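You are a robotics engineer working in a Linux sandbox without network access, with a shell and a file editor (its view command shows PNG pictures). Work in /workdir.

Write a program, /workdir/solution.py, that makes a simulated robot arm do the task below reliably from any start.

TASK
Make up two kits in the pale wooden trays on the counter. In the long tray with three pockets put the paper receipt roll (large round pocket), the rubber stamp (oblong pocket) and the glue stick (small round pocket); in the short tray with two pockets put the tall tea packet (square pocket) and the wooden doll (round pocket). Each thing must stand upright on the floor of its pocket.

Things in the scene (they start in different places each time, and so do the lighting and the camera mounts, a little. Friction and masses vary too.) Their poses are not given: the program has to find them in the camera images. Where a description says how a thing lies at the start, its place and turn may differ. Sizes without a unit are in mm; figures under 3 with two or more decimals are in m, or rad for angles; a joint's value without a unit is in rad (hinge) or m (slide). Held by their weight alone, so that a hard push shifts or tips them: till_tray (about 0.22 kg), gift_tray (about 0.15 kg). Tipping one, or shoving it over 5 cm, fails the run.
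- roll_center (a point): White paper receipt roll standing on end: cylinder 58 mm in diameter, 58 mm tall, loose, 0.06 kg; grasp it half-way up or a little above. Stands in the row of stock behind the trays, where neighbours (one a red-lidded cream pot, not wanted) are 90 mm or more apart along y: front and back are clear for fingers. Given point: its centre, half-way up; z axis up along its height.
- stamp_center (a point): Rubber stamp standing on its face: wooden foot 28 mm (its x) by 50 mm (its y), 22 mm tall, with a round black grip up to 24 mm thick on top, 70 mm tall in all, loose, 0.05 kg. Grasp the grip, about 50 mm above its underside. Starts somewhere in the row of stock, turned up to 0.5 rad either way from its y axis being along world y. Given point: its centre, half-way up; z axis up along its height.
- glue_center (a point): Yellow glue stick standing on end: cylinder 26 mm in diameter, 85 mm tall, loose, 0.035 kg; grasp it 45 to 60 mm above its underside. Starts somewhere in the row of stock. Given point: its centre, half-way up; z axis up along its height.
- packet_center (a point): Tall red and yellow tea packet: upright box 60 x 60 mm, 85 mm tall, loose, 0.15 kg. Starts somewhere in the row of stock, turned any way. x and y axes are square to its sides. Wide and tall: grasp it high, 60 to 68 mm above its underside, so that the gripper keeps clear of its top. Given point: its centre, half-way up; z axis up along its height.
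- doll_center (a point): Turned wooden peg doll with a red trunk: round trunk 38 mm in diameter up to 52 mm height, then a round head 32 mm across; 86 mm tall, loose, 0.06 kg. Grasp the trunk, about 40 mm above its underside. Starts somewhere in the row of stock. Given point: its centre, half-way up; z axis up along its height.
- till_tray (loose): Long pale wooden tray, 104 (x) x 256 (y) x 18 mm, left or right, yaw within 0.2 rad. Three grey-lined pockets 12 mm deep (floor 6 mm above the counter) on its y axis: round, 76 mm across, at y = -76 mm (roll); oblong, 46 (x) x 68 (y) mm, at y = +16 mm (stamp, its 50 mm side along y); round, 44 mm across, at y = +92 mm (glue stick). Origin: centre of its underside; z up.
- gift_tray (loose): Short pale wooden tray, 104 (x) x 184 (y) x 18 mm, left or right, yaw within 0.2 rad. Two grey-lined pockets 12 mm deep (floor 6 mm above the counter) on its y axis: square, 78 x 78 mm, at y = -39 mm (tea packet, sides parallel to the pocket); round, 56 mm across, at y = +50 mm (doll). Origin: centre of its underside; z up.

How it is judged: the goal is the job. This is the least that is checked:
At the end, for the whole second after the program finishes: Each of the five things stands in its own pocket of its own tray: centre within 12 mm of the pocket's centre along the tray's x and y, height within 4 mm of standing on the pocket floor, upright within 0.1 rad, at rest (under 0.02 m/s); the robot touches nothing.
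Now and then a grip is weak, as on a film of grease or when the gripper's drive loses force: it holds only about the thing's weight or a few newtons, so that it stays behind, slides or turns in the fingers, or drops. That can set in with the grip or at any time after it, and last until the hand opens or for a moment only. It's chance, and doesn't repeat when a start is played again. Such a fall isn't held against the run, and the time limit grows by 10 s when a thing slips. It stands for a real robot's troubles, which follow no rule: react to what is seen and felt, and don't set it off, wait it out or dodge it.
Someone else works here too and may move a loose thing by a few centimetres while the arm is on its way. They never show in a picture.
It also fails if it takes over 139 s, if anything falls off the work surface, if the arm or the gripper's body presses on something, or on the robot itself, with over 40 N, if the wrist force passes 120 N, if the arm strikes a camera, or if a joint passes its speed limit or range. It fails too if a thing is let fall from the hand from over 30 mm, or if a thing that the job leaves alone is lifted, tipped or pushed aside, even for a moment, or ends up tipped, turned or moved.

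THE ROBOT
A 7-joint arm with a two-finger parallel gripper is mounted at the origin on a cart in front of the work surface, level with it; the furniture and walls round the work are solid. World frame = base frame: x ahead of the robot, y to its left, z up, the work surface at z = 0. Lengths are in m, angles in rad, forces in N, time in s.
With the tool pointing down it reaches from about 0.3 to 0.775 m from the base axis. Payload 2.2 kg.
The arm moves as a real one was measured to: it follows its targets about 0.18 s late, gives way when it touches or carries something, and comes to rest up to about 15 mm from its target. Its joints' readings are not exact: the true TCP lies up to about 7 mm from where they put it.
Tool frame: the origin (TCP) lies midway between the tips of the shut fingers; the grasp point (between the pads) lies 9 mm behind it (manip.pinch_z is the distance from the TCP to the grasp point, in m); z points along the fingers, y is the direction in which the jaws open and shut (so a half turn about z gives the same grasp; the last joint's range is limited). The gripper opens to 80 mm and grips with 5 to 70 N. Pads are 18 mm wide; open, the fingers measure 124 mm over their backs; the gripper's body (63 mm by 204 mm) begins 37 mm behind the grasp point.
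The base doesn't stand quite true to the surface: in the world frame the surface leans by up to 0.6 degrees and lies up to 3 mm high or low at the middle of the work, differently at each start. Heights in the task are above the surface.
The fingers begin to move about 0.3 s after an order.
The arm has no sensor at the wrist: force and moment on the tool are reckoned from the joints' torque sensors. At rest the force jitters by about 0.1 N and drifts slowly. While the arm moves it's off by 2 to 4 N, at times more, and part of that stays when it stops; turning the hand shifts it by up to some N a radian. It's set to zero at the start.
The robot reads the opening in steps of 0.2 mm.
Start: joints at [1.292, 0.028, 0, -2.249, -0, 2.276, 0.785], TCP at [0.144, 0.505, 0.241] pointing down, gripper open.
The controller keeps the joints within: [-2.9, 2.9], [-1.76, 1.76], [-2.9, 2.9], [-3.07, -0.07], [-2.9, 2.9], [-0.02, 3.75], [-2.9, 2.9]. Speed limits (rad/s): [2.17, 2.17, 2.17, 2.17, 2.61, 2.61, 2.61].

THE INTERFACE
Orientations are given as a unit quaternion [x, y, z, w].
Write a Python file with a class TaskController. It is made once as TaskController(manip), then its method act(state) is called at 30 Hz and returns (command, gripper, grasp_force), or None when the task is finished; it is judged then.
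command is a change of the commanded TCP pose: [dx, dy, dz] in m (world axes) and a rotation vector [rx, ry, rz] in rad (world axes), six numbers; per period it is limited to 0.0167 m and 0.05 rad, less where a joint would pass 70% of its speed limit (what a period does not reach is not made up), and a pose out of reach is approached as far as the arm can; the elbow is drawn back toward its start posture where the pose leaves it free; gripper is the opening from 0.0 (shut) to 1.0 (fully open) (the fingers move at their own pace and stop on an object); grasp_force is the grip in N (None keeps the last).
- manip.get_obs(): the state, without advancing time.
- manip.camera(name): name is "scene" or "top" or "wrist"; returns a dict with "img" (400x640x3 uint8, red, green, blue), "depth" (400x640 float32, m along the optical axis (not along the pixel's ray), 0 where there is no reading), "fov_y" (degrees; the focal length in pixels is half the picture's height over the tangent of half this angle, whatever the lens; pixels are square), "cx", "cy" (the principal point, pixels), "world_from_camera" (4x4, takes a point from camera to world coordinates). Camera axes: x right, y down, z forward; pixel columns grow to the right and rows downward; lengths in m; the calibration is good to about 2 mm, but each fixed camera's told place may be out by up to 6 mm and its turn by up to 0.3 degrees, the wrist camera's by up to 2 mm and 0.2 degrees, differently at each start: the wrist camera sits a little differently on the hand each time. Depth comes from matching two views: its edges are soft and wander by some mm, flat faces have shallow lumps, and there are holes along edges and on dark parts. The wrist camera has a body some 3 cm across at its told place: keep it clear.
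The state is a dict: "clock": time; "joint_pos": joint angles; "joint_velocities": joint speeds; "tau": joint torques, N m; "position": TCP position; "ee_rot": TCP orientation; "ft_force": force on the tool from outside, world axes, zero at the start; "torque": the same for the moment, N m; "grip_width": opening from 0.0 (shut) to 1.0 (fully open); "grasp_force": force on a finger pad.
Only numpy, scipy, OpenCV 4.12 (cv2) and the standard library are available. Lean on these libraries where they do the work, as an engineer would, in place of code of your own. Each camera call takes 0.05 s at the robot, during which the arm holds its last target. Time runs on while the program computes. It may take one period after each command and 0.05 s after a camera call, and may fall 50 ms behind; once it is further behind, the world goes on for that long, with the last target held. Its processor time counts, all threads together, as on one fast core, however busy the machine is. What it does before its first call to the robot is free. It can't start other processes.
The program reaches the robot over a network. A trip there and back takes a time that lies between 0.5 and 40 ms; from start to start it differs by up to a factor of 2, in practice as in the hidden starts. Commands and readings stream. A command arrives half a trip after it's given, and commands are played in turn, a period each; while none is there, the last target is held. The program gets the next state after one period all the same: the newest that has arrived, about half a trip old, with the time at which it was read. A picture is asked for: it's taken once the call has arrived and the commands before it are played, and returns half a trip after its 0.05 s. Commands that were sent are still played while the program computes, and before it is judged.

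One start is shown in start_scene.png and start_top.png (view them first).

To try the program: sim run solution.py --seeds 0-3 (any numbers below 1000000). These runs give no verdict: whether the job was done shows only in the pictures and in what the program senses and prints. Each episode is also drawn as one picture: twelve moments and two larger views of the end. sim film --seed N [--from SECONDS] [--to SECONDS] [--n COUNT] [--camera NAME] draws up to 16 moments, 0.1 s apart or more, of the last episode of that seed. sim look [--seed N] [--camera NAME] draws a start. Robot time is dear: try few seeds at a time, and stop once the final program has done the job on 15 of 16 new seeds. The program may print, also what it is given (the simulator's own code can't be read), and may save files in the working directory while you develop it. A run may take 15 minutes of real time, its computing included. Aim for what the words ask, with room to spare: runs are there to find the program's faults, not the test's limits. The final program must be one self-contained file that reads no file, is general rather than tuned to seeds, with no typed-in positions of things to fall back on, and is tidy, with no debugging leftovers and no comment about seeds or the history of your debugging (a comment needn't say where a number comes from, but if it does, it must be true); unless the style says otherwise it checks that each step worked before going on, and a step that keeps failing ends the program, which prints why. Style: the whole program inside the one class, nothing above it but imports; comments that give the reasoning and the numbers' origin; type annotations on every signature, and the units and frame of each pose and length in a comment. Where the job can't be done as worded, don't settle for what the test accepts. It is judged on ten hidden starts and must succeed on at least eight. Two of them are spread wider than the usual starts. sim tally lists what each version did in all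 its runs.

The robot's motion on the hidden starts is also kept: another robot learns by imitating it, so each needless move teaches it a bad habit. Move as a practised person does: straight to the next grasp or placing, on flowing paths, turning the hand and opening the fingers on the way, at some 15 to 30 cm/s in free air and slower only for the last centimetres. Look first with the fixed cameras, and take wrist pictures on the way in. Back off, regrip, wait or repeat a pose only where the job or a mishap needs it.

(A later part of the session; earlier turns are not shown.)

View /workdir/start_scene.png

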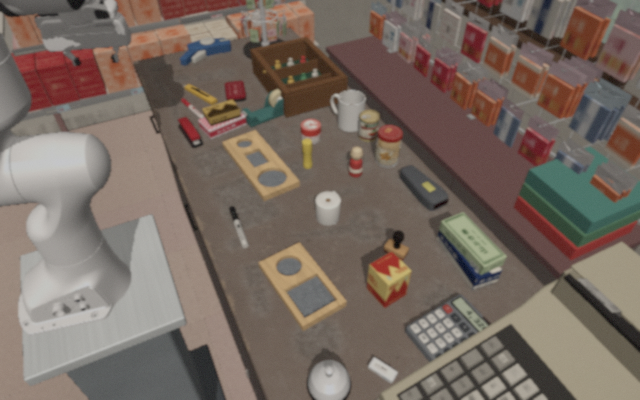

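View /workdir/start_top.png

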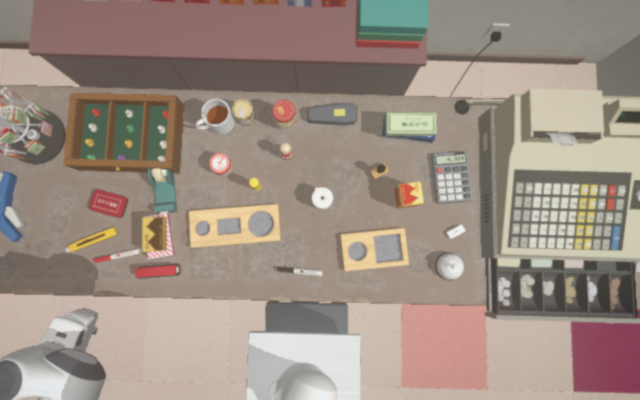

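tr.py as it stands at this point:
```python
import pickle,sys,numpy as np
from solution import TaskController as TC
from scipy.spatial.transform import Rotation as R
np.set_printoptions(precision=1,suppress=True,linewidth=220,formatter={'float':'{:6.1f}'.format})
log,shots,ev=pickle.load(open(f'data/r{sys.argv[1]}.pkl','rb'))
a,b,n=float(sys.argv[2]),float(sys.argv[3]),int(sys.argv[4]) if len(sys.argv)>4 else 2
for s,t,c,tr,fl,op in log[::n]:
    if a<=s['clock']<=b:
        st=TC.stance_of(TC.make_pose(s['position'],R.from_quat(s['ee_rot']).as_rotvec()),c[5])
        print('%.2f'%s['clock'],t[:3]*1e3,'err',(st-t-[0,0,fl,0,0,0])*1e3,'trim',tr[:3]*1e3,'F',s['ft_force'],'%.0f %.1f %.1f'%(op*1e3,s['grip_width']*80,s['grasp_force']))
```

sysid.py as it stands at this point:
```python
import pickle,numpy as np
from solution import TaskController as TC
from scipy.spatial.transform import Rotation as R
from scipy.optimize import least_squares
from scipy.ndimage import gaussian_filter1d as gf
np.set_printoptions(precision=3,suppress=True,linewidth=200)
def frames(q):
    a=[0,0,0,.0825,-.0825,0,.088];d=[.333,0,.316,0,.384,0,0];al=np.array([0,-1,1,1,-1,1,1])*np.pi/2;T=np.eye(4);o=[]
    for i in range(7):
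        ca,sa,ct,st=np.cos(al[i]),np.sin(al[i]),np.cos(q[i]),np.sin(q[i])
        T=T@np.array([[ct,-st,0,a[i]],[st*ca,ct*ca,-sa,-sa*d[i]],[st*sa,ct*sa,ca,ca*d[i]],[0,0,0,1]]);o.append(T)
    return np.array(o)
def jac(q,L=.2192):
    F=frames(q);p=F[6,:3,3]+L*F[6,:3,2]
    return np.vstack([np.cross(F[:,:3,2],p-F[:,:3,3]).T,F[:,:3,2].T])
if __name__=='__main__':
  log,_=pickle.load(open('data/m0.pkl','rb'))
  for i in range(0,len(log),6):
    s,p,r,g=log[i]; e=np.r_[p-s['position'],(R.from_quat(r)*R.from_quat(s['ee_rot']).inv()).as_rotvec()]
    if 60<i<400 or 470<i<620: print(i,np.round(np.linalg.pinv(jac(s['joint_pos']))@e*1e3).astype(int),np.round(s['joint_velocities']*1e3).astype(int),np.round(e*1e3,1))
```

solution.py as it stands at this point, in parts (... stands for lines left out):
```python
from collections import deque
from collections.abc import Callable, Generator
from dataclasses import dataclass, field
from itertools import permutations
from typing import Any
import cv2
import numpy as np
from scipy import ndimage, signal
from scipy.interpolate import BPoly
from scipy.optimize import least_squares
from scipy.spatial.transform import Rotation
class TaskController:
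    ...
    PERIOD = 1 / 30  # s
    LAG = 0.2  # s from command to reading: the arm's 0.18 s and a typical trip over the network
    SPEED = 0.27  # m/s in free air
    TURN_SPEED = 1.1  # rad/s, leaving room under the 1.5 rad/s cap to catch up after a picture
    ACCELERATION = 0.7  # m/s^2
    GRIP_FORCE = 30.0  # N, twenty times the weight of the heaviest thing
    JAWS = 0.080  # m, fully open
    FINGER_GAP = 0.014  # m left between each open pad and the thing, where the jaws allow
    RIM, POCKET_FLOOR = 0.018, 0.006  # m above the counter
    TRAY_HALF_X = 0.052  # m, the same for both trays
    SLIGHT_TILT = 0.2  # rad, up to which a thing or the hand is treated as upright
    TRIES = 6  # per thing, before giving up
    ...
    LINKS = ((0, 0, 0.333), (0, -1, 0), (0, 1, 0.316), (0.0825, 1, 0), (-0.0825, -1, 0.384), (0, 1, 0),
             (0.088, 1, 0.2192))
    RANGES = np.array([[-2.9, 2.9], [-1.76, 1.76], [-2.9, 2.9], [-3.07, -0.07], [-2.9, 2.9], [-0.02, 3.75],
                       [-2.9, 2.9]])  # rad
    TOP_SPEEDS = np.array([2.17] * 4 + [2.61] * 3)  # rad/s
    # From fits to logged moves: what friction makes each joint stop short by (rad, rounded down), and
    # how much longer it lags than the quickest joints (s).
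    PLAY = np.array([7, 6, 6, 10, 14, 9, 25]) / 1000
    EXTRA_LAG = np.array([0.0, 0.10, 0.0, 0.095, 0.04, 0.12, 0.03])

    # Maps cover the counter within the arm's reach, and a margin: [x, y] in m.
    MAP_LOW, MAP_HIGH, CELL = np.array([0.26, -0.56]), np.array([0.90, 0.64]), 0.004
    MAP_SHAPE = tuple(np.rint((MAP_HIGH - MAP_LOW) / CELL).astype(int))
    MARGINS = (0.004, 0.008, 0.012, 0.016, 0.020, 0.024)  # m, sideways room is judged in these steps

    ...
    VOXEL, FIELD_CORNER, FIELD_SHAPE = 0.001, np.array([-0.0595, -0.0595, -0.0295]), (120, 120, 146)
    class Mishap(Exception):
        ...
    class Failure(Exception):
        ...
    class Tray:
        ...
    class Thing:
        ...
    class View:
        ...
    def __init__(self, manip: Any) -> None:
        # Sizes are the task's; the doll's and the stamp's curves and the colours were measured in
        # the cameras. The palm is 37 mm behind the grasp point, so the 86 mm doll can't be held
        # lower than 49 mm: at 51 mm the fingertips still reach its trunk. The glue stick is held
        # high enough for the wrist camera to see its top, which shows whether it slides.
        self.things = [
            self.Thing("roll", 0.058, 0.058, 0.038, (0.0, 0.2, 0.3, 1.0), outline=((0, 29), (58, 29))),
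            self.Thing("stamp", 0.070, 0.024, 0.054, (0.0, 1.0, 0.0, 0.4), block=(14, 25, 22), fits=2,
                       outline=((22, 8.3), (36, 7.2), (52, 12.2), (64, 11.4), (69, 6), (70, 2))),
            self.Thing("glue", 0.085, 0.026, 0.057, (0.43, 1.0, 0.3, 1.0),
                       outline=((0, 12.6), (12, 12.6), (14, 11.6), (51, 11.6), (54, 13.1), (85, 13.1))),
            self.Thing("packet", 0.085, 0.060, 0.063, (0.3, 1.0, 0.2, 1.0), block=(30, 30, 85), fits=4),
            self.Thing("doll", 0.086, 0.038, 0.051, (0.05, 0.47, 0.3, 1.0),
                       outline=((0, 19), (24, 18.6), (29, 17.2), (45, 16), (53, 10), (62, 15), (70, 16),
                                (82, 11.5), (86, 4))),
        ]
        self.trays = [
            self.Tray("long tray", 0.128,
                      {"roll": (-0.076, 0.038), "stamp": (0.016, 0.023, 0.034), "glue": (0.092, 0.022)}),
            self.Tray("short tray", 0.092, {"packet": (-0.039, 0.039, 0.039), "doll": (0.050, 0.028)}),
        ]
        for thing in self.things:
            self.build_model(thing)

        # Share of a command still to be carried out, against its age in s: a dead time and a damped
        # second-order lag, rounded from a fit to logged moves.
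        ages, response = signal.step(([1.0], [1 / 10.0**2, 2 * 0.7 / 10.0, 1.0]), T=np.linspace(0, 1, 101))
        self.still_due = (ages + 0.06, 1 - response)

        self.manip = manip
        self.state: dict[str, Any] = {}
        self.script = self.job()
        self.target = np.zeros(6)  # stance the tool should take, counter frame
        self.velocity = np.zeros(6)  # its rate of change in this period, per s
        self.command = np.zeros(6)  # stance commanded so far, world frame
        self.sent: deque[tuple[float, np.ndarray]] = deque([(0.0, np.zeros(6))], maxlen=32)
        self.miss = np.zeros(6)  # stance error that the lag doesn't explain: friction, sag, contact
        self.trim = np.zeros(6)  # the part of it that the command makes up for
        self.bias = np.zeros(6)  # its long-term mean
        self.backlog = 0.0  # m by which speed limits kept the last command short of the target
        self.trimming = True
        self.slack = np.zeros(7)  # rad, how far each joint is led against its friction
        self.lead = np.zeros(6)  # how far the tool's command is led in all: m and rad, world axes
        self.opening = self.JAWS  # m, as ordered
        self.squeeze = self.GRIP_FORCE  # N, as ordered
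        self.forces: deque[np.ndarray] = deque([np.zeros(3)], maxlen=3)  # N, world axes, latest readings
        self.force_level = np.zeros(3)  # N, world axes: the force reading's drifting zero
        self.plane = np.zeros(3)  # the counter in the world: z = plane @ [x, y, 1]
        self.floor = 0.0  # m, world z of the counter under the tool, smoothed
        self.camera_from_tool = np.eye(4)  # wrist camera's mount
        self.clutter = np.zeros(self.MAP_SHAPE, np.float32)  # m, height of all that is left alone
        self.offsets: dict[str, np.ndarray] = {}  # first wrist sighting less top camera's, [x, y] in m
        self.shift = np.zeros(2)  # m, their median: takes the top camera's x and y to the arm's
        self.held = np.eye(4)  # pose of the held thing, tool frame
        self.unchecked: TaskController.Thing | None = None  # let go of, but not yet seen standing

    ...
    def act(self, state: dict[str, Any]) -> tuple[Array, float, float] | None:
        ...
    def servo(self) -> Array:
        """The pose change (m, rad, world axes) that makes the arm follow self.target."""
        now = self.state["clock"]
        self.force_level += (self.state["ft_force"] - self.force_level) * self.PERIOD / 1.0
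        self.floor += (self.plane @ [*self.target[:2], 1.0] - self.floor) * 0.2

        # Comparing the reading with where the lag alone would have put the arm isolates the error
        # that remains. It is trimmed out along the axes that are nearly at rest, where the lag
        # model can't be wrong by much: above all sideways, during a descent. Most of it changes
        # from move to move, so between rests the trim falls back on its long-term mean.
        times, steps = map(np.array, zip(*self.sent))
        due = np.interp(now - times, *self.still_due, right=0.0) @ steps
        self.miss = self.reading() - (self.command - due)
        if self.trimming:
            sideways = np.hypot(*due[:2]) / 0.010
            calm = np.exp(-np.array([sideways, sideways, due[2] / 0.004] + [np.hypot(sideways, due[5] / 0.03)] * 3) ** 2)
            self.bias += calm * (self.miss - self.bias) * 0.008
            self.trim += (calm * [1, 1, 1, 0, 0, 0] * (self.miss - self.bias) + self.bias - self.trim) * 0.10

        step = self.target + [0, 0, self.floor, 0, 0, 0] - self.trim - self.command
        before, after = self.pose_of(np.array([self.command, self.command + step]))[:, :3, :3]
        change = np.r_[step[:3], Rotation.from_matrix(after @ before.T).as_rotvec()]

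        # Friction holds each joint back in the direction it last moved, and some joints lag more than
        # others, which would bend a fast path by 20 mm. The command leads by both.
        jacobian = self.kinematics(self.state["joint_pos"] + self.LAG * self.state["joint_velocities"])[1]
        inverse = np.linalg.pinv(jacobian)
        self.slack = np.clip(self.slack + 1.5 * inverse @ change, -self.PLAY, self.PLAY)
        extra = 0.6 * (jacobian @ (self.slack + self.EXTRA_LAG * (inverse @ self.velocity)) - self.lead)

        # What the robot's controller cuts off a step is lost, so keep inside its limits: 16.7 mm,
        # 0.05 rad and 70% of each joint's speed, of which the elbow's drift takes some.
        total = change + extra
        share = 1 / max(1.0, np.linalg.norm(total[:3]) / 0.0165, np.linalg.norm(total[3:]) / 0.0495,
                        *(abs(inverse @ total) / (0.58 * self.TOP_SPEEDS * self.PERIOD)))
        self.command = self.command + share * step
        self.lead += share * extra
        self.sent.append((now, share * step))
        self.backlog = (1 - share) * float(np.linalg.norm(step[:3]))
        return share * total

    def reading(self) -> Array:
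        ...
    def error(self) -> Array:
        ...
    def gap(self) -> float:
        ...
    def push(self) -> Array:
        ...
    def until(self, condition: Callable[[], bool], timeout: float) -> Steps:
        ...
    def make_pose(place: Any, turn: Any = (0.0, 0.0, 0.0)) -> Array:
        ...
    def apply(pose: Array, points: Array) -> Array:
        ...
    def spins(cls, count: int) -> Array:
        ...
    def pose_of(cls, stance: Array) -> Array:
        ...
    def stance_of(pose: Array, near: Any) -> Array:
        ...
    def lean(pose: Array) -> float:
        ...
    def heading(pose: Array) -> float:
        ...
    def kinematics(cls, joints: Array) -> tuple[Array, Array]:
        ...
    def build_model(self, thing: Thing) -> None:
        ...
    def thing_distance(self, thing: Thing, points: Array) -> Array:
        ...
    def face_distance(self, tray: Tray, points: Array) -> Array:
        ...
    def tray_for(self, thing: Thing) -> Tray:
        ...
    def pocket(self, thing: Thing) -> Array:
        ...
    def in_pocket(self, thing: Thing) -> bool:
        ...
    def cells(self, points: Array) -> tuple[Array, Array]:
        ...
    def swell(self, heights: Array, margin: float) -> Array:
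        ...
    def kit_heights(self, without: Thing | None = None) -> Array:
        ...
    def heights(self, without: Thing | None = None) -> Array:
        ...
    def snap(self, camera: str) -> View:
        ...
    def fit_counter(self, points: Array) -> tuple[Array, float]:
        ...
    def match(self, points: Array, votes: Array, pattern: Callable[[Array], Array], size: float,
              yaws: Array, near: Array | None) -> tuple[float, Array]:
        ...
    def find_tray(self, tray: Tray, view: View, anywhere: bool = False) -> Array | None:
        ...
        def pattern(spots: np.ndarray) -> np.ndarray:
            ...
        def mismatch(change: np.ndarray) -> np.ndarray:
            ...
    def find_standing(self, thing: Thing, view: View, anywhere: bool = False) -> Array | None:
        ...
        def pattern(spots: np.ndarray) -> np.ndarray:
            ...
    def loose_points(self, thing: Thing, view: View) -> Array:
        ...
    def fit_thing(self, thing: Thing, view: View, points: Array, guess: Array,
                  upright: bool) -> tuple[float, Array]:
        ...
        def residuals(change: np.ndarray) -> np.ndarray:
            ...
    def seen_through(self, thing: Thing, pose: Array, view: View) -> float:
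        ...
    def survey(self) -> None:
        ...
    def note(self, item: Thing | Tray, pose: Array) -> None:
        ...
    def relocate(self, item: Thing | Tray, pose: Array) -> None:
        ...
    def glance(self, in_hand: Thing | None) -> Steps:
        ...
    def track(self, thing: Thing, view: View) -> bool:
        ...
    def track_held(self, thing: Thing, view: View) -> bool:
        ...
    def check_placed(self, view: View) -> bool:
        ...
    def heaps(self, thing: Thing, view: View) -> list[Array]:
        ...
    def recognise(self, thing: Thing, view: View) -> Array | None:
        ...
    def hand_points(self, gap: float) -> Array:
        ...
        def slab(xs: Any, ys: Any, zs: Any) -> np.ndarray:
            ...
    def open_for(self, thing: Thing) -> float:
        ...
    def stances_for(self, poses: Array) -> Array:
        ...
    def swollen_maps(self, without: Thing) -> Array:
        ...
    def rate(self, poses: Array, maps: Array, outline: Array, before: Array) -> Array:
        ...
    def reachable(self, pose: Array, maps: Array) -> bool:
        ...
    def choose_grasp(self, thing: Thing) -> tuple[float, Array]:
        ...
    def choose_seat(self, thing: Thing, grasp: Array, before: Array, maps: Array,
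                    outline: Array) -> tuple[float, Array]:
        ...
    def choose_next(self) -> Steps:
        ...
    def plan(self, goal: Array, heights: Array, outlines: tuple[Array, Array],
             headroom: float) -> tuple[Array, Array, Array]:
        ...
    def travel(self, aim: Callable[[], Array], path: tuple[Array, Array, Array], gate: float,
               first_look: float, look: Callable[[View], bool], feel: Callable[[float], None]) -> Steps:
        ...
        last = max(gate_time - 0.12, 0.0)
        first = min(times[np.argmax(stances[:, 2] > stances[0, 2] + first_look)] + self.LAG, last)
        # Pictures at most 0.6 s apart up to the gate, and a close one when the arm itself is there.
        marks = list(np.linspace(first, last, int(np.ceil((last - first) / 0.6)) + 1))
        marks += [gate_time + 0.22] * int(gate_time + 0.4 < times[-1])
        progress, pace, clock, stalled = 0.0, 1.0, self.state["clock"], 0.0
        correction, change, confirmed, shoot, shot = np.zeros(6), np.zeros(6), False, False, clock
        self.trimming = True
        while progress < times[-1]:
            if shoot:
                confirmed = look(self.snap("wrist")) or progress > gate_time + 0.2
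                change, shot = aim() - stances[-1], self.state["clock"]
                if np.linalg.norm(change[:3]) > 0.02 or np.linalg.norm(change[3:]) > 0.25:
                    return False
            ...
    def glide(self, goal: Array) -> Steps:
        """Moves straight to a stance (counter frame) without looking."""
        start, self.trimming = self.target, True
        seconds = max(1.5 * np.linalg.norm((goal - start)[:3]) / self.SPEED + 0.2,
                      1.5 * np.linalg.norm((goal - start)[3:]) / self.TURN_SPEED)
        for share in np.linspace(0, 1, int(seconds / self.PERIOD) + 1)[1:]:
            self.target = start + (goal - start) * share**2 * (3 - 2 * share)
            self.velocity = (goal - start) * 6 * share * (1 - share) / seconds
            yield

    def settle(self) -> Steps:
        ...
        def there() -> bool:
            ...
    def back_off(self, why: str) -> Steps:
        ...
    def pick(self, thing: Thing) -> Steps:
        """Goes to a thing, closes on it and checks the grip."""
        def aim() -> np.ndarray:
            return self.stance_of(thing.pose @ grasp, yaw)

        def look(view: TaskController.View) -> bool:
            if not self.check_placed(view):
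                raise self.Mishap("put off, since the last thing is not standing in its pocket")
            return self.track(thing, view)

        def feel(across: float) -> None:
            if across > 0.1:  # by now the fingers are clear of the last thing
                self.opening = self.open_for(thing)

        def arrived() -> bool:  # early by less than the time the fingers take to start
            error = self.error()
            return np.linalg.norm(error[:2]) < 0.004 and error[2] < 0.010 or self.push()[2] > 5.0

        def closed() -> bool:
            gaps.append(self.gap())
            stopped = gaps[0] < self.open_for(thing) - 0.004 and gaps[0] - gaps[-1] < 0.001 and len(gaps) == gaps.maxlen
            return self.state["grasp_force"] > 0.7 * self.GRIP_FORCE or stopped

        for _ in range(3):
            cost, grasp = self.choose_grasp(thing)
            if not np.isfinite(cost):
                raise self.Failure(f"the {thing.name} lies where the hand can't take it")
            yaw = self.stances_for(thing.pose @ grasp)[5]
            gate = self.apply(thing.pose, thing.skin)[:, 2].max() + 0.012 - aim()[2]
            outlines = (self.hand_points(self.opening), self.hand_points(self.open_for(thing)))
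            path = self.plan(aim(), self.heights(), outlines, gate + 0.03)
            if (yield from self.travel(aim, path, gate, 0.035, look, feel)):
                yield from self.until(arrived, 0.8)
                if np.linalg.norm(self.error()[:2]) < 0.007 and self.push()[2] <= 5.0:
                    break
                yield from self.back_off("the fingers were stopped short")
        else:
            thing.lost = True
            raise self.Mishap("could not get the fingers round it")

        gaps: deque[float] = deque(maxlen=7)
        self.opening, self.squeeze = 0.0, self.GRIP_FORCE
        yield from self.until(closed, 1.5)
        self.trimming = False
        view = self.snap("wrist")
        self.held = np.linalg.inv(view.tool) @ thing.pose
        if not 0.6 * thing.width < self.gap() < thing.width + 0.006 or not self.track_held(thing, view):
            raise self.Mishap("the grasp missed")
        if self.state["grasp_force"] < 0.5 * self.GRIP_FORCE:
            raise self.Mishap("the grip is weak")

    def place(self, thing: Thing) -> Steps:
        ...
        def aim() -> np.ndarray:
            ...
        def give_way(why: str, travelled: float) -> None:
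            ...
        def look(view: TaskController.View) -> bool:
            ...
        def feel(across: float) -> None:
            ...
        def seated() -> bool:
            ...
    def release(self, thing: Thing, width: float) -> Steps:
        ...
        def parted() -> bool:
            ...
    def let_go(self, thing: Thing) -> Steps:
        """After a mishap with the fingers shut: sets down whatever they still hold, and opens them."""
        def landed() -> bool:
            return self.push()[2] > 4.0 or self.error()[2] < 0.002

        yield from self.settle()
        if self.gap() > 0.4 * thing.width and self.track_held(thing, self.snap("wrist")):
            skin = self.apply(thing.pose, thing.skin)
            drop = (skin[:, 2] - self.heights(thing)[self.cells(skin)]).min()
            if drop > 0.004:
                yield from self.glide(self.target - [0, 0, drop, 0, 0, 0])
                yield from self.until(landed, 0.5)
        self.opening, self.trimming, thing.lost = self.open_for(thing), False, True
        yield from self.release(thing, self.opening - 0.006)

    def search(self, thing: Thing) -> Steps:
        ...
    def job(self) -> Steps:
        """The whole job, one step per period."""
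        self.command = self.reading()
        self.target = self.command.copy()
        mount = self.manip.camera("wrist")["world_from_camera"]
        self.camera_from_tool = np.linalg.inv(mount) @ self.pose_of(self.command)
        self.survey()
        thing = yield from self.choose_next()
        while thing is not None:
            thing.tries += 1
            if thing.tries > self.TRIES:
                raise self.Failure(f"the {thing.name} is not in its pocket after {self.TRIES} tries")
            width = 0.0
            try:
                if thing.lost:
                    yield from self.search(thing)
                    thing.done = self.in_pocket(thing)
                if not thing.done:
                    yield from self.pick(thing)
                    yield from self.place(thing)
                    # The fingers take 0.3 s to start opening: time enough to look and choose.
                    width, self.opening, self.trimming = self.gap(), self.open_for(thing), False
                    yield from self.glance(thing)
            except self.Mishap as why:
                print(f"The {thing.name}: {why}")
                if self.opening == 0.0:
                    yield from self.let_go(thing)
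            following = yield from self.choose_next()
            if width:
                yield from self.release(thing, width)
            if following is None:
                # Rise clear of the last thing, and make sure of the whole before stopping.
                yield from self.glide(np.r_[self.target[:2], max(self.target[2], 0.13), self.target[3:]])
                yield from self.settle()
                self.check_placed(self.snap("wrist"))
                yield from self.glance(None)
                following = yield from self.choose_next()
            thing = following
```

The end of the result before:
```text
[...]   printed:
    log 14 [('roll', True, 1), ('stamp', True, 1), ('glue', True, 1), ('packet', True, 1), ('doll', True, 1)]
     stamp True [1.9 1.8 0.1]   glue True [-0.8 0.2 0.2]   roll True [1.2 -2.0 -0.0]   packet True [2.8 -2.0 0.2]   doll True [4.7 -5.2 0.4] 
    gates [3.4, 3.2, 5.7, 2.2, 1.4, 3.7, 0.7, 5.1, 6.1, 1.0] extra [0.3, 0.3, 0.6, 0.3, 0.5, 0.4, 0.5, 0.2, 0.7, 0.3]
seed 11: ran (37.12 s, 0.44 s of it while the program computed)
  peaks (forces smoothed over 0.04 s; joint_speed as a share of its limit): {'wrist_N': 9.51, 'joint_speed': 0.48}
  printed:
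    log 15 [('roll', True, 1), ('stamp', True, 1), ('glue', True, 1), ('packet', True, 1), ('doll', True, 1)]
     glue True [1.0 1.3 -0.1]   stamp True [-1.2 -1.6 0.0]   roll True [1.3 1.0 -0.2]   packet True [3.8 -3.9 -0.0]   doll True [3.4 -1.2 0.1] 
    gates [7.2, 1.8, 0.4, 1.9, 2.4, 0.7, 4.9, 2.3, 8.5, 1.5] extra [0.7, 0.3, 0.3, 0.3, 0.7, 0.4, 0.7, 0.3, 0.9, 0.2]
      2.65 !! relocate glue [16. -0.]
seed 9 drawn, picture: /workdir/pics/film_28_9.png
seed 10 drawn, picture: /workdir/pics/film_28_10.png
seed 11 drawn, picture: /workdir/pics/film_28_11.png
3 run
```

```bash
cd /workdir; grep -E "placed err|FINAL|gate err" data/e14.txt data/e15.txt | cut -c1-110; awk '$1>27.5' data/e15.txt; python3 tr.py 15 29 31 2; python3 tr.py 14 31.5 34 2
```

```text
data/e14.txt:  3.28 gate err [-3.1 -1.4] bias [ 0.1 -0.3  0.  -0.9 -0.7 -0.5]
data/e14.txt:  7.05 gate err [ 3.2 -0.2] bias [-0.1 -1.3  0.1 -2.3 -1.9 -0.5]
data/e14.txt:  7.25 placed err [  2.5   4.2   3.  -13.1  -1.5 -11.5] [ 1.6  0.5 -0.4]
data/e14.txt:  8.52 FINAL stamp True [1.9 1.8 0.1] yaw 3.14 lean 0.014
data/e14.txt:  9.71 gate err [-2.3 -5.2] bias [ 0.2 -0.1  0.2 -1.7 -2.6 -2.1]
data/e14.txt: 12.40 gate err [-1.8  1.2] bias [ 0.1  1.   0.7  1.2 -2.8 -6.7]
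data/e14.txt: 12.57 placed err [ -1.6   1.1   0.3   4.8  10.7 -18.3] [-2.3  1.4  3.4]
data/e14.txt: 13.82 FINAL glue True [-0.8 0.2 0.2] yaw 0.17 lean 0.007
data/e14.txt: 15.15 gate err [-1.4 -0.1] bias [-0.5  2.6  0.6  1.6 -1.8 -8.1]
data/e14.txt: 18.98 gate err [2.2 2.9] bias [-0.9  2.   0.8 -3.3 -3.4 -2.8]
data/e14.txt: 19.18 placed err [  0.8   1.8   2.9 -11.2   0.5   0.3] [ 0.7  0.5 -0.4]
data/e14.txt: 20.44 FINAL roll True [1.2 -2.0 -0.0] yaw 0.17 lean 0.005
data/e14.txt: 21.73 gate err [ 0.7 -0.2] bias [-1.5  1.   1.1 -5.2 -3.5 -5.6]
data/e14.txt: 25.97 gate err [ 2.5 -4.4] bias [ -1.6   0.9   0.2  -3.3  -5.  -12.1]
data/e14.txt: 26.17 placed err [ 4.1 -4.8  2.1 10.2 -2.2  4.1] [ 0.8 -0.7 -1. ]
data/e14.txt: 27.43 FINAL packet True [2.8 -2.0 0.2] yaw 0.00 lean 0.006
data/e14.txt: 28.99 gate err [-6.1  0.8] bias [ -1.5  -0.2   0.5  -2.6  -5.5 -10.7]
data/e14.txt: 32.36 gate err [0.1 1. ] bias [-1.5 -0.8  0.4 -3.2 -6.1 -5.6]
data/e14.txt: 32.61 placed err [-0.7 -0.8  0.4 -2.6  6.  16.8] [-3.7 -0.2  4.7]
data/e14.txt: 33.87 FINAL doll True [4.7 -5.2 0.4] yaw 0.17 lean 0.018
data/e15.txt:  3.80 gate err [-6.3  3.4] bias [-0.3 -0.5  0.  -1.7 -0.9 -0.8]
data/e15.txt:  8.14 gate err [1.  1.5] bias [-0.7 -0.5  0.2 -0.  -0.3 -4.2]
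data/e15.txt:  8.28 placed err [ 0.3  3.1  1.3 -7.6 11.4 -5.4] [ 0.6 -1.5 -0.2]
data/e15.txt:  9.54 FINAL glue True [1.0 1.3 -0.1] yaw 0.00 lean 0.023
data/e15.txt: 10.55 gate err [0.1 0.4] bias [-0.8 -0.   0.3 -0.9  0.9 -5. ]
data/e15.txt: 13.23 gate err [-1.7 -0.9] bias [-0.7 -0.   0.8 -2.8  0.  -5.9]
data/e15.txt: 13.37 placed err [-1.8  0.1  0.1  0.4  6.3 12.8] [-0.8  0.1  0.2]
data/e15.txt: 14.63 FINAL stamp True [-1.2 -1.6 0.0] yaw 3.11 lean 0.017
data/e15.txt: 16.32 gate err [-1.8 -1.6] bias [-1.1  1.1  0.9 -3.8 -0.5 -3.9]
data/e15.txt: 19.52 gate err [0.2 0.6] bias [-1.2  1.6  0.7 -7.8 -0.5 -0.6]
data/e15.txt: 19.69 placed err [ 0.5  2.7 -0.1 -6.4 12.4 -7.5] [-0.4  0.  -0.3]
data/e15.txt: 20.97 FINAL roll True [1.3 1.0 -0.2] yaw -0.17 lean 0.004
data/e15.txt: 23.23 gate err [-1.1 -4.8] bias [-1.7  2.4  1.  -9.  -2.1 -0.7]
data/e15.txt: 26.81 gate err [ 0.3 -2.3] bias [ -2.2   1.9   0.7 -14.9  -9.7   0.2]
data/e15.txt: 26.94 placed err [  1.9  -4.6   1.2   7.  -11.9  -9.1] [ 0.2 -0.3 -1.1]
data/e15.txt: 28.21 FINAL packet True [3.8 -3.9 -0.0] yaw -0.00 lean 0.010
data/e15.txt: 29.98 gate err [-8.3  2. ] bias [ -2.1   0.4   0.8 -15.  -12.6  -2.8]
data/e15.txt: 33.87 gate err [-1.5 -0.1] bias [ -2.2  -1.5   1.  -16.3 -13.4 -10.8]
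data/e15.txt: 34.28 placed err [  2.5  -0.    2.9 -20.1   1.8   0. ] [-1.1 -0.1  1.1]
data/e15.txt: 35.56 FINAL doll True [3.4 -1.2 0.1] yaw -0.87 lean 0.035
 28.21    fit #44 packet 0.04 thru 0.00 [442.0 184.6 6.0] yaw -0.02 lean 0.010 tool [450. 187. 108.]
 28.21 FINAL packet True [3.8 -3.9 -0.0] yaw -0.00 lean 0.010
 28.21    fit #44 doll inf thru 0.00 [703.0 112.8 0.0] yaw -0.00 lean 0.000 tool [450. 187. 108.]
 28.67    fit #45 doll 0.08 thru 0.00 [704.8 114.3 0.3] yaw 0.00 lean 0.020 tool [539. 158. 143.]
 29.12    fit #46 doll 0.03 thru 0.00 [704.3 112.4 0.2] yaw 0.00 lean 0.029 tool [642. 126. 121.]
 29.98 gate err [-8.3  2. ] bias [ -2.1   0.4   0.8 -15.  -12.6  -2.8]
 30.27    fit #47 doll 0.03 thru 0.00 [703.4 112.1 0.3] yaw 0.00 lean 0.029 tool [701. 111.  77.]
 31.49    fit #48 doll 0.03 thru 0.00 [703.5 111.7 0.4] yaw 0.00 lean 0.042 tool [702. 113.  41.]
 31.49    held True [ 0.4  0.8 41. ] tilt 0.019 gap 30.3 F 30.0
 31.49 gripped err [  0.2   0.7  -1.3   2.6  -2.  -23.4]
 31.49 PLACE doll
 31.49 plan T 2.45 peak 148 goal [441. 278.  47.] [ 0.02 -0.01  1.7 ]
 32.08    fit #49 doll 0.03 thru 0.00 [705.3 111.4 19.5] yaw -0.01 lean 0.042 tool [704. 113.  60.]
 32.08    held True [ 0.4  0.8 41. ] tilt 0.019 gap 30.3 F 29.9
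 32.08    tray short tray None
 32.59    fit #50 doll 0.03 thru 0.00 [637.1 164.8 79.5] yaw -0.25 lean 0.031 tool [637. 166. 121.]
 32.59    held True [ 0.5  0.8 41. ] tilt 0.019 gap 30.3 F 29.9
 32.59    tray short tray None
 33.08    fit #51 doll 0.03 thru 0.00 [529.4 227.0 101.2] yaw -0.61 lean 0.016 tool [530. 228. 142.]
 33.08    held True [ 0.5  0.9 41.1] tilt 0.019 gap 30.3 F 29.9
 33.08    tray short tray [441.5 225.0 0.0] yaw -0.03 lean 0.000
 33.60    fit #52 doll 0.02 thru 0.00 [446.0 277.0 58.4] yaw -0.87 lean 0.021 tool [447. 278. 100.]
 33.60    held True [ 0.4  0.9 41.2] tilt 0.019 gap 30.3 F 29.9
 33.60    tray short tray [440.1 227.7 0.0] yaw -0.02 lean 0.000
 33.87 gate err [-1.5 -0.1] bias [ -2.2  -1.5   1.  -16.3 -13.4 -10.8]
 33.98    fit #53 doll 0.01 thru 0.00 [440.3 276.9 13.1] yaw -0.89 lean 0.023 tool [442. 278.  54.]
 33.98    held True [ 0.4  1.  41.1] tilt 0.020 gap 30.3 F 29.9
 33.98    tray short tray [439.1 228.7 0.0] yaw -0.02 lean 0.000
 34.28 placed err [  2.5  -0.    2.9 -20.1   1.8   0. ] [-1.1 -0.1  1.1]
 34.38    tray long tray [400.7 -215.6 0.0] yaw -0.03 lean 0.000
 34.41    tray short tray [437.4 224.7 0.0] yaw -0.01 lean 0.000
 35.56    fit #55 doll 0.05 thru 0.00 [443.4 277.5 6.1] yaw -0.89 lean 0.035 tool [445. 282. 131.]
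 35.56 FINAL doll True [3.4 -1.2 0.1] yaw -0.87 lean 0.035
 35.64    tray long tray [401.1 -215.3 0.0] yaw -0.02 lean 0.000
 35.67    tray short tray [436.8 226.0 0.0] yaw -0.00 lean 0.000
29.00 [ 675.4  122.2  110.2] err [ -49.8    8.8   12.5   -5.6   -1.6   78.7] trim [  -1.8    1.6    2.2] F [   2.0    0.8    1.4] 66 66.0 0.0
29.15 [ 682.9  119.3  105.3] err [ -22.8    0.1    8.1   -5.5   -1.0   26.3] trim [  -1.8    1.6    2.0] F [   0.6    2.1    2.1] 66 66.0 0.0
29.22 [ 685.2  118.3  103.5] err [ -14.6   -3.7    4.4   -5.4    0.9   10.9] trim [  -1.8    1.5    1.8] F [   4.1    0.2    1.5] 66 66.0 0.0
29.28 [ 686.6  117.6  102.1] err [  -8.9   -6.6    0.4   -5.6    1.5   -0.7] trim [  -1.8    0.9    1.6] F [   3.8    1.0    0.9] 66 66.0 0.0
29.35 [ 687.7  117.2  101.1] err [  -5.8   -8.7   -2.6   -6.3    1.3   -8.8] trim [  -1.9   -0.5    1.2] F [   2.5    0.9    1.7] 66 66.0 0.0
29.42 [ 688.4  116.9  100.4] err [  -4.2   -9.6   -3.8   -6.5    0.8  -14.4] trim [  -2.1   -2.1    0.4] F [   2.5   -1.4    0.6] 66 66.0 0.0
29.48 [ 688.9  116.7   99.9] err [  -3.0   -9.5   -3.4   -6.3   -0.9  -18.2] trim [  -2.4   -3.3   -0.5] F [   1.3    0.1    2.0] 66 66.0 0.0
29.55 [ 689.3  116.6   99.5] err [  -2.1   -8.7   -1.9   -5.6   -3.6  -20.5] trim [  -2.5   -4.3   -0.9] F [   2.9   -0.3    2.3] 66 66.0 0.0
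29.62 [ 691.9  115.8   96.6] err [  -3.5   -6.8    2.3   -4.5   -6.6  -17.3] trim [  -2.5   -5.0   -1.0] F [   1.8   -0.9    0.8] 66 66.0 0.0
29.68 [ 695.8  114.7   90.9] err [  -6.6   -3.8    9.1   -3.0   -8.5  -10.5] trim [  -2.5   -5.4   -0.7] F [   0.9   -1.6    1.1] 66 66.0 0.0
29.75 [ 697.4  114.3   87.9] err [  -7.7   -1.3   12.5   -1.8   -8.8   -8.5] trim [  -2.5   -5.2   -0.4] F [   2.6    0.3    0.8] 66 66.0 0.0
29.82 [ 698.6  113.9   85.0] err [  -7.4    0.5   13.7   -1.2   -9.0   -9.7] trim [  -2.5   -5.0   -0.2] F [   2.2   -0.2    2.7] 66 66.0 0.0
29.88 [ 699.8  113.5   81.4] err [  -6.9    1.3   13.4   -1.7   -7.7  -11.6] trim [  -2.6   -4.8   -0.0] F [   2.5    0.4    2.5] 66 66.0 0.0
29.95 [ 700.7  113.3   78.2] err [  -6.5    1.5   12.0   -2.6   -5.2  -13.5] trim [  -2.9   -4.7    0.1] F [   1.1    1.7    2.0] 66 66.0 0.0
30.02 [ 701.4  113.1   74.8] err [  -5.9    1.2   11.0   -3.4   -2.8  -15.6] trim [  -3.2   -4.6    0.2] F [   2.0    2.6    1.4] 66 66.0 0.0
30.08 [ 702.1  112.9   70.4] err [  -5.1    0.4   11.7   -3.9   -2.2  -17.7] trim [  -3.5   -4.6    0.3] F [   0.7    0.5    1.5] 66 66.0 0.0
30.15 [ 702.8  112.7   61.7] err [  -4.0   -0.7   17.2   -4.1   -3.7  -19.5] trim [  -3.7   -4.8    0.4] F [   0.5    0.2    0.6] 66 66.0 0.0
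30.30 [ 702.7  112.5   52.8] err [  -0.3   -3.3   18.4   -3.0   -7.8  -24.1] trim [  -3.6   -5.4    0.5] F [   1.7    0.0    2.8] 66 66.0 0.0
30.37 [ 702.5  112.4   49.0] err [   0.7   -3.9   17.3   -2.6   -8.4  -25.3] trim [  -3.5   -6.0    0.5] F [   1.9   -0.5    2.4] 66 66.0 0.0
30.43 [ 702.4  112.4   46.7] err [   1.2   -4.0   14.5   -2.6   -8.5  -25.8] trim [  -3.4   -6.6    0.6] F [   4.2    0.5    3.9] 66 66.0 0.0
30.50 [ 702.3  112.4   45.2] err [   1.3   -3.8   10.6   -2.5   -8.0  -25.8] trim [  -3.3   -7.0    0.6] F [   2.0    1.7    0.4] 66 66.0 0.0
30.57 [ 702.3  112.4   43.6] err [   1.2   -3.1    7.5   -2.1   -7.2  -25.3] trim [  -3.2   -7.4    0.6] F [   4.3    1.3    1.9] 66 66.0 0.0
30.63 [ 702.3  112.4   42.4] err [   1.0   -2.0    5.2   -1.2   -6.5  -24.5] trim [  -3.1   -7.6    0.7] F [   4.1    0.1    1.6] 66 66.0 0.0
30.70 [ 702.3  112.4   42.4] err [   1.0   -0.8    3.1    0.2   -6.1  -23.7] trim [  -3.0   -7.6    0.7] F [   2.9    1.3   -0.1] 0 66.0 0.0
30.77 [ 702.3  112.4   42.4] err [   1.0    0.5    2.0    1.4   -5.8  -22.9] trim [  -2.9   -7.5    0.8] F [   1.9    1.3    1.8] 0 66.0 0.0
30.83 [ 702.3  112.4   42.4] err [   1.1    1.5    1.9    2.5   -5.9  -22.2] trim [  -2.8   -7.2    1.0] F [   2.9    0.9    2.3] 0 66.0 0.0
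30.90 [ 702.3  112.4   42.4] err [   1.3    2.1    2.1    3.3   -6.5  -21.7] trim [  -2.6   -6.9    1.4] F [   2.2    0.1    1.6] 0 66.0 0.0
30.97 [ 702.3  112.4   42.4] err [   1.4    2.4    2.3    3.6   -6.8  -21.4] trim [  -2.4   -6.6    1.7] F [   2.9   -0.5    2.1] 0 66.0 0.0
31.55 [ 479.1  255.0   84.5] err [  53.3   -8.2   -8.0   -7.1   -7.0   -1.0] trim [  -1.5   -1.5    0.3] F [  -2.3   -0.5    0.1] 0 30.6 29.9
31.62 [ 462.8  261.0   84.4] err [  54.8   -9.8   -6.5   -7.4   -6.3   -2.7] trim [  -1.5   -1.5   -0.0] F [  -0.3   -0.2    0.3] 0 30.6 29.9
31.68 [ 448.4  266.2   83.0] err [  53.5  -10.7   -4.5   -7.1   -5.4   -3.4] trim [  -1.5   -1.4   -0.6] F [  -0.1   -0.8   -1.0] 0 30.6 29.9
31.75 [ 437.7  270.2   80.5] err [  48.0   -9.8   -1.9   -6.5   -4.4   -2.0] trim [  -1.5   -1.4   -1.4] F [   1.9   -1.0    0.2] 0 30.6 29.9
31.82 [ 429.7  273.1   76.4] err [  40.2   -7.2    1.5   -5.7   -3.4    1.3] trim [  -1.5   -1.3   -1.8] F [  -0.2   -0.0    1.6] 0 30.6 29.9
31.96 [ 425.9  275.3   73.2] err [  16.2    1.9   -0.3   -4.3   -1.4   10.8] trim [  -1.5   -1.2   -1.6] F [  -1.2   -0.6   -0.6] 0 30.6 29.9
32.02 [ 424.7  276.2   71.8] err [   9.2    4.4   -2.1   -4.6   -0.4   12.9] trim [  -1.4   -0.6   -1.5] F [  -0.4    0.4   -2.3] 0 30.6 29.9
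32.09 [ 422.8  277.2   68.5] err [   5.9    4.9   -1.5   -5.7    1.4   14.2] trim [  -1.3    0.5   -1.5] F [  -1.8   -1.2   -0.2] 0 30.6 29.9
32.16 [ 421.2  277.9   63.2] err [   4.4    4.1    2.0   -7.8    4.1   15.4] trim [  -1.2    1.4   -1.2] F [  -0.2   -0.5   -1.8] 0 30.6 29.9
32.23 [ 420.6  278.2   58.2] err [   3.2    2.9    5.6   -9.1    6.0   15.5] trim [  -1.2    1.9   -0.9] F [  -0.3   -1.4   -1.6] 0 30.6 29.9
32.29 [ 420.4  278.4   54.3] err [   1.7    1.9    7.5   -9.0    6.3   15.4] trim [  -1.2    2.1   -0.7] F [  -1.2   -2.1    1.2] 0 30.6 29.9
32.36 [ 420.4  278.4   50.5] err [   0.1    1.0    8.3   -8.2    6.3   15.3] trim [  -1.3    2.2   -0.5] F [  -2.4   -0.5    0.1] 0 30.6 29.9
32.51 [ 420.0  278.8   48.6] err [  -1.6   -0.5    1.4   -5.9    8.0   15.7] trim [  -1.7    2.1   -0.4] F [  -2.0   -0.8    0.1] 0 30.6 29.9
32.58 [ 419.8  279.0   47.8] err [  -1.2   -0.8    0.2   -4.2    7.0   15.9] trim [  -2.0    2.1   -0.5] F [  -4.7   -1.0    6.6] 0 30.6 30.0
32.72 [ 419.5  279.3   47.7] err [   0.3   -1.6    0.4   -2.2    4.0   14.1] trim [  -2.0    2.1   -0.5] F [  -2.7   -0.1    1.7] 66 30.6 29.9
32.78 [ 419.5  279.3   47.7] err [   1.0   -2.5    0.4   -2.5    3.2   12.3] trim [  -2.0    2.1   -0.5] F [  -2.4    0.1    0.8] 66 30.6 29.9
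32.85 [ 419.5  279.3   47.7] err [   1.6   -3.3    0.3   -3.0    2.6   10.4] trim [  -2.0    2.1   -0.5] F [  -2.3   -1.0    1.7] 66 30.6 29.9
32.92 [ 419.5  279.3   47.7] err [   2.0   -3.9    0.3   -3.5    2.3    9.2] trim [  -2.0    2.1   -0.5] F [  -3.3   -0.3    2.1] 66 30.6 29.9
32.98 [ 419.5  279.3   47.7] err [   2.2   -4.2    0.3   -3.8    1.9    8.6] trim [  -2.0    2.1   -0.5] F [  -3.1   -0.4    1.8] 66 30.6 29.9
33.05 [ 419.5  279.3   47.7] err [   2.3   -4.3    0.2   -4.1    1.6    8.6] trim [  -2.0    2.1   -0.5] F [  -2.9   -0.6    1.9] 66 32.3 0.0
33.12 [ 419.5  279.3   50.3] err [   2.3   -4.3   -2.3   -4.3    1.2    8.7] trim [  -1.5    1.3   -0.4] F [  -2.8   -0.9    1.8] 66 37.3 0.0
33.18 [ 419.5  279.3   57.1] err [   2.3   -4.2   -9.2   -4.6    0.9    8.9] trim [  -1.2    0.6   -0.3] F [  -3.2   -0.9    1.6] 66 43.6 0.0
33.25 [ 419.5  279.3   67.2] err [   2.3   -4.1  -19.1   -4.7    0.6    9.1] trim [  -0.8    0.1   -0.2] F [  -4.0   -1.3    1.0] 66 50.2 0.0
33.32 [ 419.5  279.3   79.2] err [   2.3   -3.5  -29.5   -4.8    0.0    9.5] trim [  -0.6   -0.3   -0.1] F [  -2.8   -1.1    0.3] 66 57.0 0.0
33.38 [ 419.5  279.3   92.1] err [   1.8   -3.0  -37.7   -7.8    2.6   10.1] trim [  -0.4   -0.7    0.0] F [  -3.1   -0.3   -1.5] 66 63.0 0.0
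33.45 [ 419.5  279.3  104.7] err [   1.5   -2.2  -41.6  -10.7    5.6    9.5] trim [  -0.2   -0.9    0.1] F [  -0.6   -2.3   -2.6] 66 65.2 0.0
33.52 [ 419.5  279.3  115.9] err [   1.7   -1.2  -40.4  -12.0    7.4    6.4] trim [   0.0   -1.0    0.2] F [   0.4   -0.2   -2.6] 66 65.7 0.0
33.58 [ 419.5  279.3  124.5] err [   2.2   -0.5  -34.3  -11.5    8.0    1.3] trim [   0.3   -1.0    0.2] F [   0.8   -1.2   -1.1] 66 66.0 0.0
33.65 [ 419.5  279.3  129.3] err [   2.8   -0.0  -24.2   -9.9    7.3   -4.1] trim [   0.7   -1.0    0.2] F [  -0.1   -0.8   -1.2] 66 66.0 0.0
33.72 [ 419.5  279.3  130.0] err [   3.3    0.2  -11.5   -7.8    5.2   -8.2] trim [   1.2   -1.0    0.3] F [  -0.2   -1.4   -0.7] 66 66.0 0.0
33.78 [ 419.5  279.3  130.0] err [   3.7    0.6   -1.4   -5.0    2.0  -10.9] trim [   1.6   -0.8    0.6] F [  -2.8   -1.5    2.2] 66 66.0 0.0
```

```bash
cd /workdir; cat > sysid5.py <<'E'
from sysid import *
import sys
AA=[];YY=[]
for k in map(int,sys.argv[1:]):
    log,_,_=pickle.load(open(f'data/r{k}.pkl','rb'))
    t=np.array([l[0]['clock'] for l in log]); C=np.array([l[2] for l in log]); ti=np.r_[t[1:]-1/30,t[-1]]
    T=np.arange(0,t[-1],.01); ix=np.clip(np.searchsorted(ti,T)-1,0,None); U=C[ix]
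    X=np.array([TC.stance_of(TC.make_pose(l[0]['position'],R.from_quat(l[0]['ee_rot']).as_rotvec()),l[2][5]) for l in log])
    Js=np.array([jac(l[0]['joint_pos']) for l in log]); Ji=np.linalg.pinv(Js)
    sl=np.zeros(7);S=[]
    for i in range(len(t)):
        sl=np.clip(sl+1.5*Ji[i]@(C[i]-C[max(i-1,0)]),-TC.PLAY-1e-3,TC.PLAY+1e-3); S.append(sl/(TC.PLAY+1e-3))
    lag=.2; f=lambda A:np.stack([np.interp(t-lag,T,A[:,j]) for j in range(A.shape[1])],1)
    Us=gf(U,6,axis=0,mode='nearest'); Uv=np.gradient(gf(U,7,axis=0,mode='nearest'),.01,axis=0); Ua=np.gradient(Uv,.01,axis=0); Uj=np.gradient(Ua,.01,axis=0)
    e=f(Us)-X; g=lambda A:Js*np.einsum('nij,nj->ni',Ji,f(A))[:,None,:]
    A=np.concatenate([g(Uv),g(Ua),g(Uj),Js*f(gf(np.array(S)[ix],7,axis=0))[:,None,:]],2); W=np.array([1,1,1,.15,.15,.15])
    AA.append((A*W[None,:,None]).reshape(-1,28)); YY.append((e*W).ravel())
def fit(A,y):
    x=np.linalg.solve(A.T@A+1e-3*np.eye(28),A.T@y); print('lag',x[:7],'\nacc',x[7:14]*1e3,'\njerk',x[14:21]*1e3,'\nplay',x[21:]*1e3,'\nrms',(y-A@x).reshape(-1,6).std(0)*1e3,y.reshape(-1,6).std(0)*1e3)
fit(np.vstack(AA),np.hstack(YY))
for A,y in zip(AA,YY):
    x=np.linalg.solve(A.T@A+1e-3*np.eye(28),A.T@y); print(x[:7],x[21:]*1e3)
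E
python3 sysid5.py 9 10 12 13 14 15 16
```

```text
lag [ 0.01  -0.011  0.023 -0.005  0.043  0.029  0.009] 
acc [  1.791  -0.193  -0.37   -2.032  -7.912 -11.65   -1.611] 
jerk [-0.109 -0.104  0.027 -0.016  0.439  0.242  0.053] 
play [-5.676  1.777 -5.537 -0.19  -3.629 -1.046 -4.277] 
rms [2.911 2.364 4.278 1.853 1.572 1.013] [3.32  3.65  4.791 1.738 1.484 1.46 ]
[ 0.01  -0.017  0.005 -0.011  0.016  0.024  0.006] [-5.988  1.387 -5.506 -0.084  0.298 -2.291 -6.141]
[ 0.019 -0.003  0.026  0.002  0.05   0.026  0.028] [-4.588  2.263 -4.295 -1.059 -2.568  0.257 -3.574]
[ 0.005 -0.021  0.022 -0.015  0.032  0.011  0.008] [-6.917  2.249 -5.556  0.056 -4.172 -0.045 -7.84 ]
[ 0.009 -0.003  0.042  0.003  0.031  0.027  0.005] [-4.606  1.205 -5.559 -1.253  1.575  0.208  4.379]
[-0.009 -0.018  0.036 -0.012  0.074  0.032  0.01 ] [-5.905  2.596 -5.67   1.483 -6.473 -1.621 -7.39 ]
[ 0.013 -0.003  0.024  0.005  0.041  0.04   0.005] [-6.33   1.369 -6.271 -0.172 -4.388 -0.05  -2.759]
[ 0.011 -0.012  0.007 -0.006  0.063  0.043  0.01 ] [-4.732  1.717 -4.847 -0.208 -7.356 -3.156 -5.793]
```

```bash
cd /workdir; python3 - <<'E'
s=open('solution.py').read()
def rep(a,b):
    global s
    assert s.count(a)==1,(s.count(a),a)
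    s=s.replace(a,b)
rep("np.array([7, 6, 6, 10, 14, 9, 25]) / 1000","np.array([2, 7, 1, 10, 10, 8, 21]) / 1000")
rep("[0.0, 0.10, 0.0, 0.095, 0.04, 0.12, 0.03]","[0.0, 0.09, 0.01, 0.09, 0.06, 0.13, 0.03]")
rep('''        if self.trimming:
            sideways = np.hypot(*due[:2]) / 0.010
            calm = np.exp(-np.array([sideways, sideways, due[2] / 0.004] + [np.hypot(sideways, due[5] / 0.03)] * 3) ** 2)
            self.bias += calm * (self.miss - self.bias) * 0.008
            self.trim += (calm * [1, 1, 1, 0, 0, 0] * (self.miss - self.bias) + self.bias - self.trim) * 0.10
''','''        sideways = np.hypot(*due[:2]) / 0.010
        calm = np.exp(-np.array([sideways, sideways, due[2] / 0.004] + [np.hypot(sideways, due[5] / 0.03)] * 3) ** 2)
        free = np.array([1, 1, not self.grounded, 1, 1, 1])  # trimming the height would only press harder
        self.bias += free * calm * (miss - self.bias) * 0.008
        self.trim += free * (calm * [1, 1, 1, 0, 0, 0] * (miss - self.bias) + self.bias - self.trim) * 0.10
''')
rep("        self.miss = self.reading() - (self.command - due)","        miss = self.reading() - (self.command - due)")
rep('''        self.miss = np.zeros(6)  # stance error that the lag doesn't explain: friction, sag, contact
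        self.trim = np.zeros(6)  # the part of it that the command makes up for
''','''        self.trim = np.zeros(6)  # stance error from friction and sag, which the command makes up for
''')
rep('''        self.trimming = True
        self.slack''','''        self.grounded = False  # whether the fingers are on something that stands on the counter
        self.slack''')
rep("        self.trimming = True\n","        self.grounded = False\n")
rep("start, self.trimming = self.target, True","start, self.grounded = self.target, False")
rep("        self.trimming = False\n","        self.grounded = True\n")
rep("self.opening, self.trimming, thing.lost = self.open_for(thing), False, True","self.opening, self.grounded, thing.lost = self.open_for(thing), True, True")
rep("width, self.opening, self.trimming = self.gap(), self.open_for(thing), False","width, self.opening, self.grounded = self.gap(), self.open_for(thing), True")
open('solution.py','w').write(s)
E
cat > inj.py <<'E'

_Dbg=TaskController
class TaskController(_Dbg):
    cur=None; t0=None
    def place(s,t):
        s.cur=t if (t.name in WHICH and t.tries==1) else None; s.p0=s.state['position'].copy(); s.t0=None
        try: return (yield from super().place(t))
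        finally: s.cur=None
    def act(s,st):
        r=super().act(st)
        if r is None: return r
        if s.cur is not None and s.t0 is None and np.linalg.norm((st['position']-s.p0)[:2])>DIST: s.t0=st['clock']; s.w=st['grip_width']+.1; s.say('!! inject',s.cur.name)
        if s.t0 is not None and st['clock']<s.t0+.25: return r[0],min(s.w,1),r[2]
        return r
E
cat > goi.sh <<'E'
(cat solution.py dbg.py; echo "WHICH='$2'; DIST=$3"; cat inj.py) > devi.py; sim run devi.py --seeds $1
E
sh goi.sh 12 "glue doll stamp roll packet" 0.004
```

```text
seed 12: ran (63.68 s, 3.98 s of it while the program computed)
  peaks (forces smoothed over 0.04 s; joint_speed as a share of its limit): {'wrist_N': 31.97, 'joint_speed': 0.62}
  printed:
    The packet: it slipped from the fingers
    The packet: it can't be stood up as it is held
    The stamp: it left the hand
    Backing off: touched something on the way
    Backing off: touched something on the way
    Backing off: touched something on the way
    The stamp: could not get the fingers round it
    Backing off: touched something on the way
    Backing off: touched something on the way
    Backing off: touched something on the way
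    The stamp: could not get the fingers round it
    Backing off: touched something on the way
    Backing off: touched something on the way
    Backing off: touched something on the way
    The stamp: could not get the fingers round it
    Backing off: touched something on the way
    Backing off: touched something on the way
    Backing off: touched something on the way
    The stamp: could not get the fingers round it
    Backing off: touched something on the way
    Backing off: touched something on the way
    Backing off: touched something on the way
    The stamp: could not get the fingers round it
    Giving up: the stamp is not in its pocket after 6 tries
    log 17 [('roll', False, 0), ('stamp', np.False_, 7), ('glue', False, 0), ('packet', True, 4), ('doll', False, 0)]
     packet True [-0.5 -1.0 0.1] 
    gates [2.2, 23.1, 4.8, 4.0, 4.5, 0.9, 6.9, 3.4] extra [0.3, 1.3, 0.6, 1.2, 1.5, 0.3, -0.9, 0.5, 0.6, 0.3, 0.1, 0.2, 0.1, 0.1, 0.2, 0.1, 0.1, 0.2, 0.1, 0.1, 0.2, 0.1, 0.1]
      5.17 !! inject packet
      5.72 !! slid packet 17.4
      6.15 !! mishap packet it slipped from the fingers
      7.93 !! recognise #11 packet [463.9 206.9 35.1] yaw 3.02 lean 1.411 axis [-0.98  0.11  0.16]
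      8.56 !! recognise #12 packet [464.6 206.6 35.1] yaw 3.02 lean 1.410 axis [-0.98  0.11  0.16]
     13.15 !! mishap packet it can't be stood up as it is held
     14.78 !! recognise #20 packet [458.2 209.9 35.4] yaw 3.01 lean 1.416 axis [-0.98  0.12  0.15]
     15.57 !! recognise #21 packet [458.3 210.2 35.3] yaw 3.01 lean 1.416 axis [-0.98  0.13  0.15]
     33.77 !! inject stamp
     34.32 !! mishap stamp it left the hand
     36.21 !! recognise #52 stamp None
     38.58 !! recognise #54 stamp [642.6 288.0 14.4] yaw 2.23 lean 1.606 axis [ 0.59 -0.81 -0.04]
     38.86 !! recognise #55 stamp [642.4 287.8 14.5] yaw 2.23 lean 1.608 axis [ 0.6  -0.8  -0.04]
     40.34 !! back off touched something on the way [-14.2  -6.4  13.3] [ -1.7  -8.7  21.3 -53.3  54.8  46.7]
     41.77 !! back off touched something on the way [-2.1 -0.  13.4] [ -7.   -2.3  21.7 -61.9   6.2  53.4]
     43.13 !! back off touched something on the way [-2.  -0.8 14.1] [ -5.1  -3.4  29.9 -26.7   8.2  42.4]
     43.63 !! mishap stamp could not get the fingers round it
     44.25 !! recognise #63 stamp [640.4 284.1 14.5] yaw 2.26 lean 1.608 axis [ 0.58 -0.81 -0.04]
     44.54 !! recognise #64 stamp [641.3 284.4 14.5] yaw -1.05 lean 1.609 axis [ 0.57 -0.82 -0.04]
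     45.57 !! back off touched something on the way [-1.1 -0.9 17.8] [-1.  -4.9 32.7 17.7 -8.3 19. ]
     46.69 !! back off touched something on the way [-3.1 -1.2 12.8] [ 0.2 -5.2 36.  20.8 -3.7 13.6]
     47.82 !! back off touched something on the way [-4.3 -0.7 13.8] [ 0.3 -4.1 35.9 19.3 -1.8  7.4]
     48.28 !! mishap stamp could not get the fingers round it
     48.90 !! recognise #71 stamp [640.3 283.7 14.5] yaw 2.05 lean 1.608 axis [ 0.59 -0.81 -0.04]
     49.18 !! recognise #72 stamp [640.5 283.8 14.5] yaw 2.26 lean 1.609 axis [ 0.59 -0.81 -0.04]
     50.19 !! back off touched something on the way [-2.4  3.1 13.2] [ 1.3 -6.  30.5 20.8 -8.1 10.1]
     51.32 !! back off touched something on the way [-8.  -3.5 14.4] [ 1.  -5.  36.2 17.3 -1.1  2.2]
     52.45 !! back off touched something on the way [-6.6 -2.4 13.6] [ 0.6 -4.2 35.6 15.3 -2.4  4. ]
     52.92 !! mishap stamp could not get the fingers round it
     53.52 !! recognise #79 stamp [640.6 284.1 14.4] yaw 2.27 lean 1.606 axis [ 0.58 -0.81 -0.04]
     53.83 !! recognise #80 stamp [641.4 284.5 14.4] yaw 2.07 lean 1.604 axis [ 0.57 -0.82 -0.03]
     54.83 !! back off touched something on the way [-2.3  1.4 12.4] [  1.8  -4.9  34.7  18.5 -14.9   5.1]
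     55.95 !! back off touched something on the way [-4.7 -1.5 12.7] [ 1.5 -5.5 36.2 17.4 -7.1 -3.3]
     57.08 !! back off touched something on the way [-8.9 -2.9 16. ] [ 0.6 -4.4 35.9 14.9 -2.  -1.2]
     57.54 !! mishap stamp could not get the fingers round it
     58.16 !! recognise #87 stamp [640.8 284.1 14.5] yaw 2.13 lean 1.608 axis [ 0.57 -0.82 -0.04]
     58.44 !! recognise #88 stamp [641.5 284.5 14.5] yaw -1.11 lean 1.611 axis [ 0.57 -0.82 -0.04]
     59.43 !! back off touched something on the way [-1.3  0.7 19.5] [  1.8  -5.3  34.5  16.2 -16.2   1.9]
     60.59 !! back off touched something on the way [-7.4 -4.2 14.4] [ 1.2 -5.7 36.3 16.  -2.6 -4. ]
     61.76 !! back off touched something on the way [-6.5 -3.6 13.5] [ 0.6 -4.6 35.5 10.8 -3.8  1.7]
     62.23 !! mishap stamp could not get the fingers round it
seed 12 drawn, picture: /workdir/pics/film_29_12.png
1 run
```

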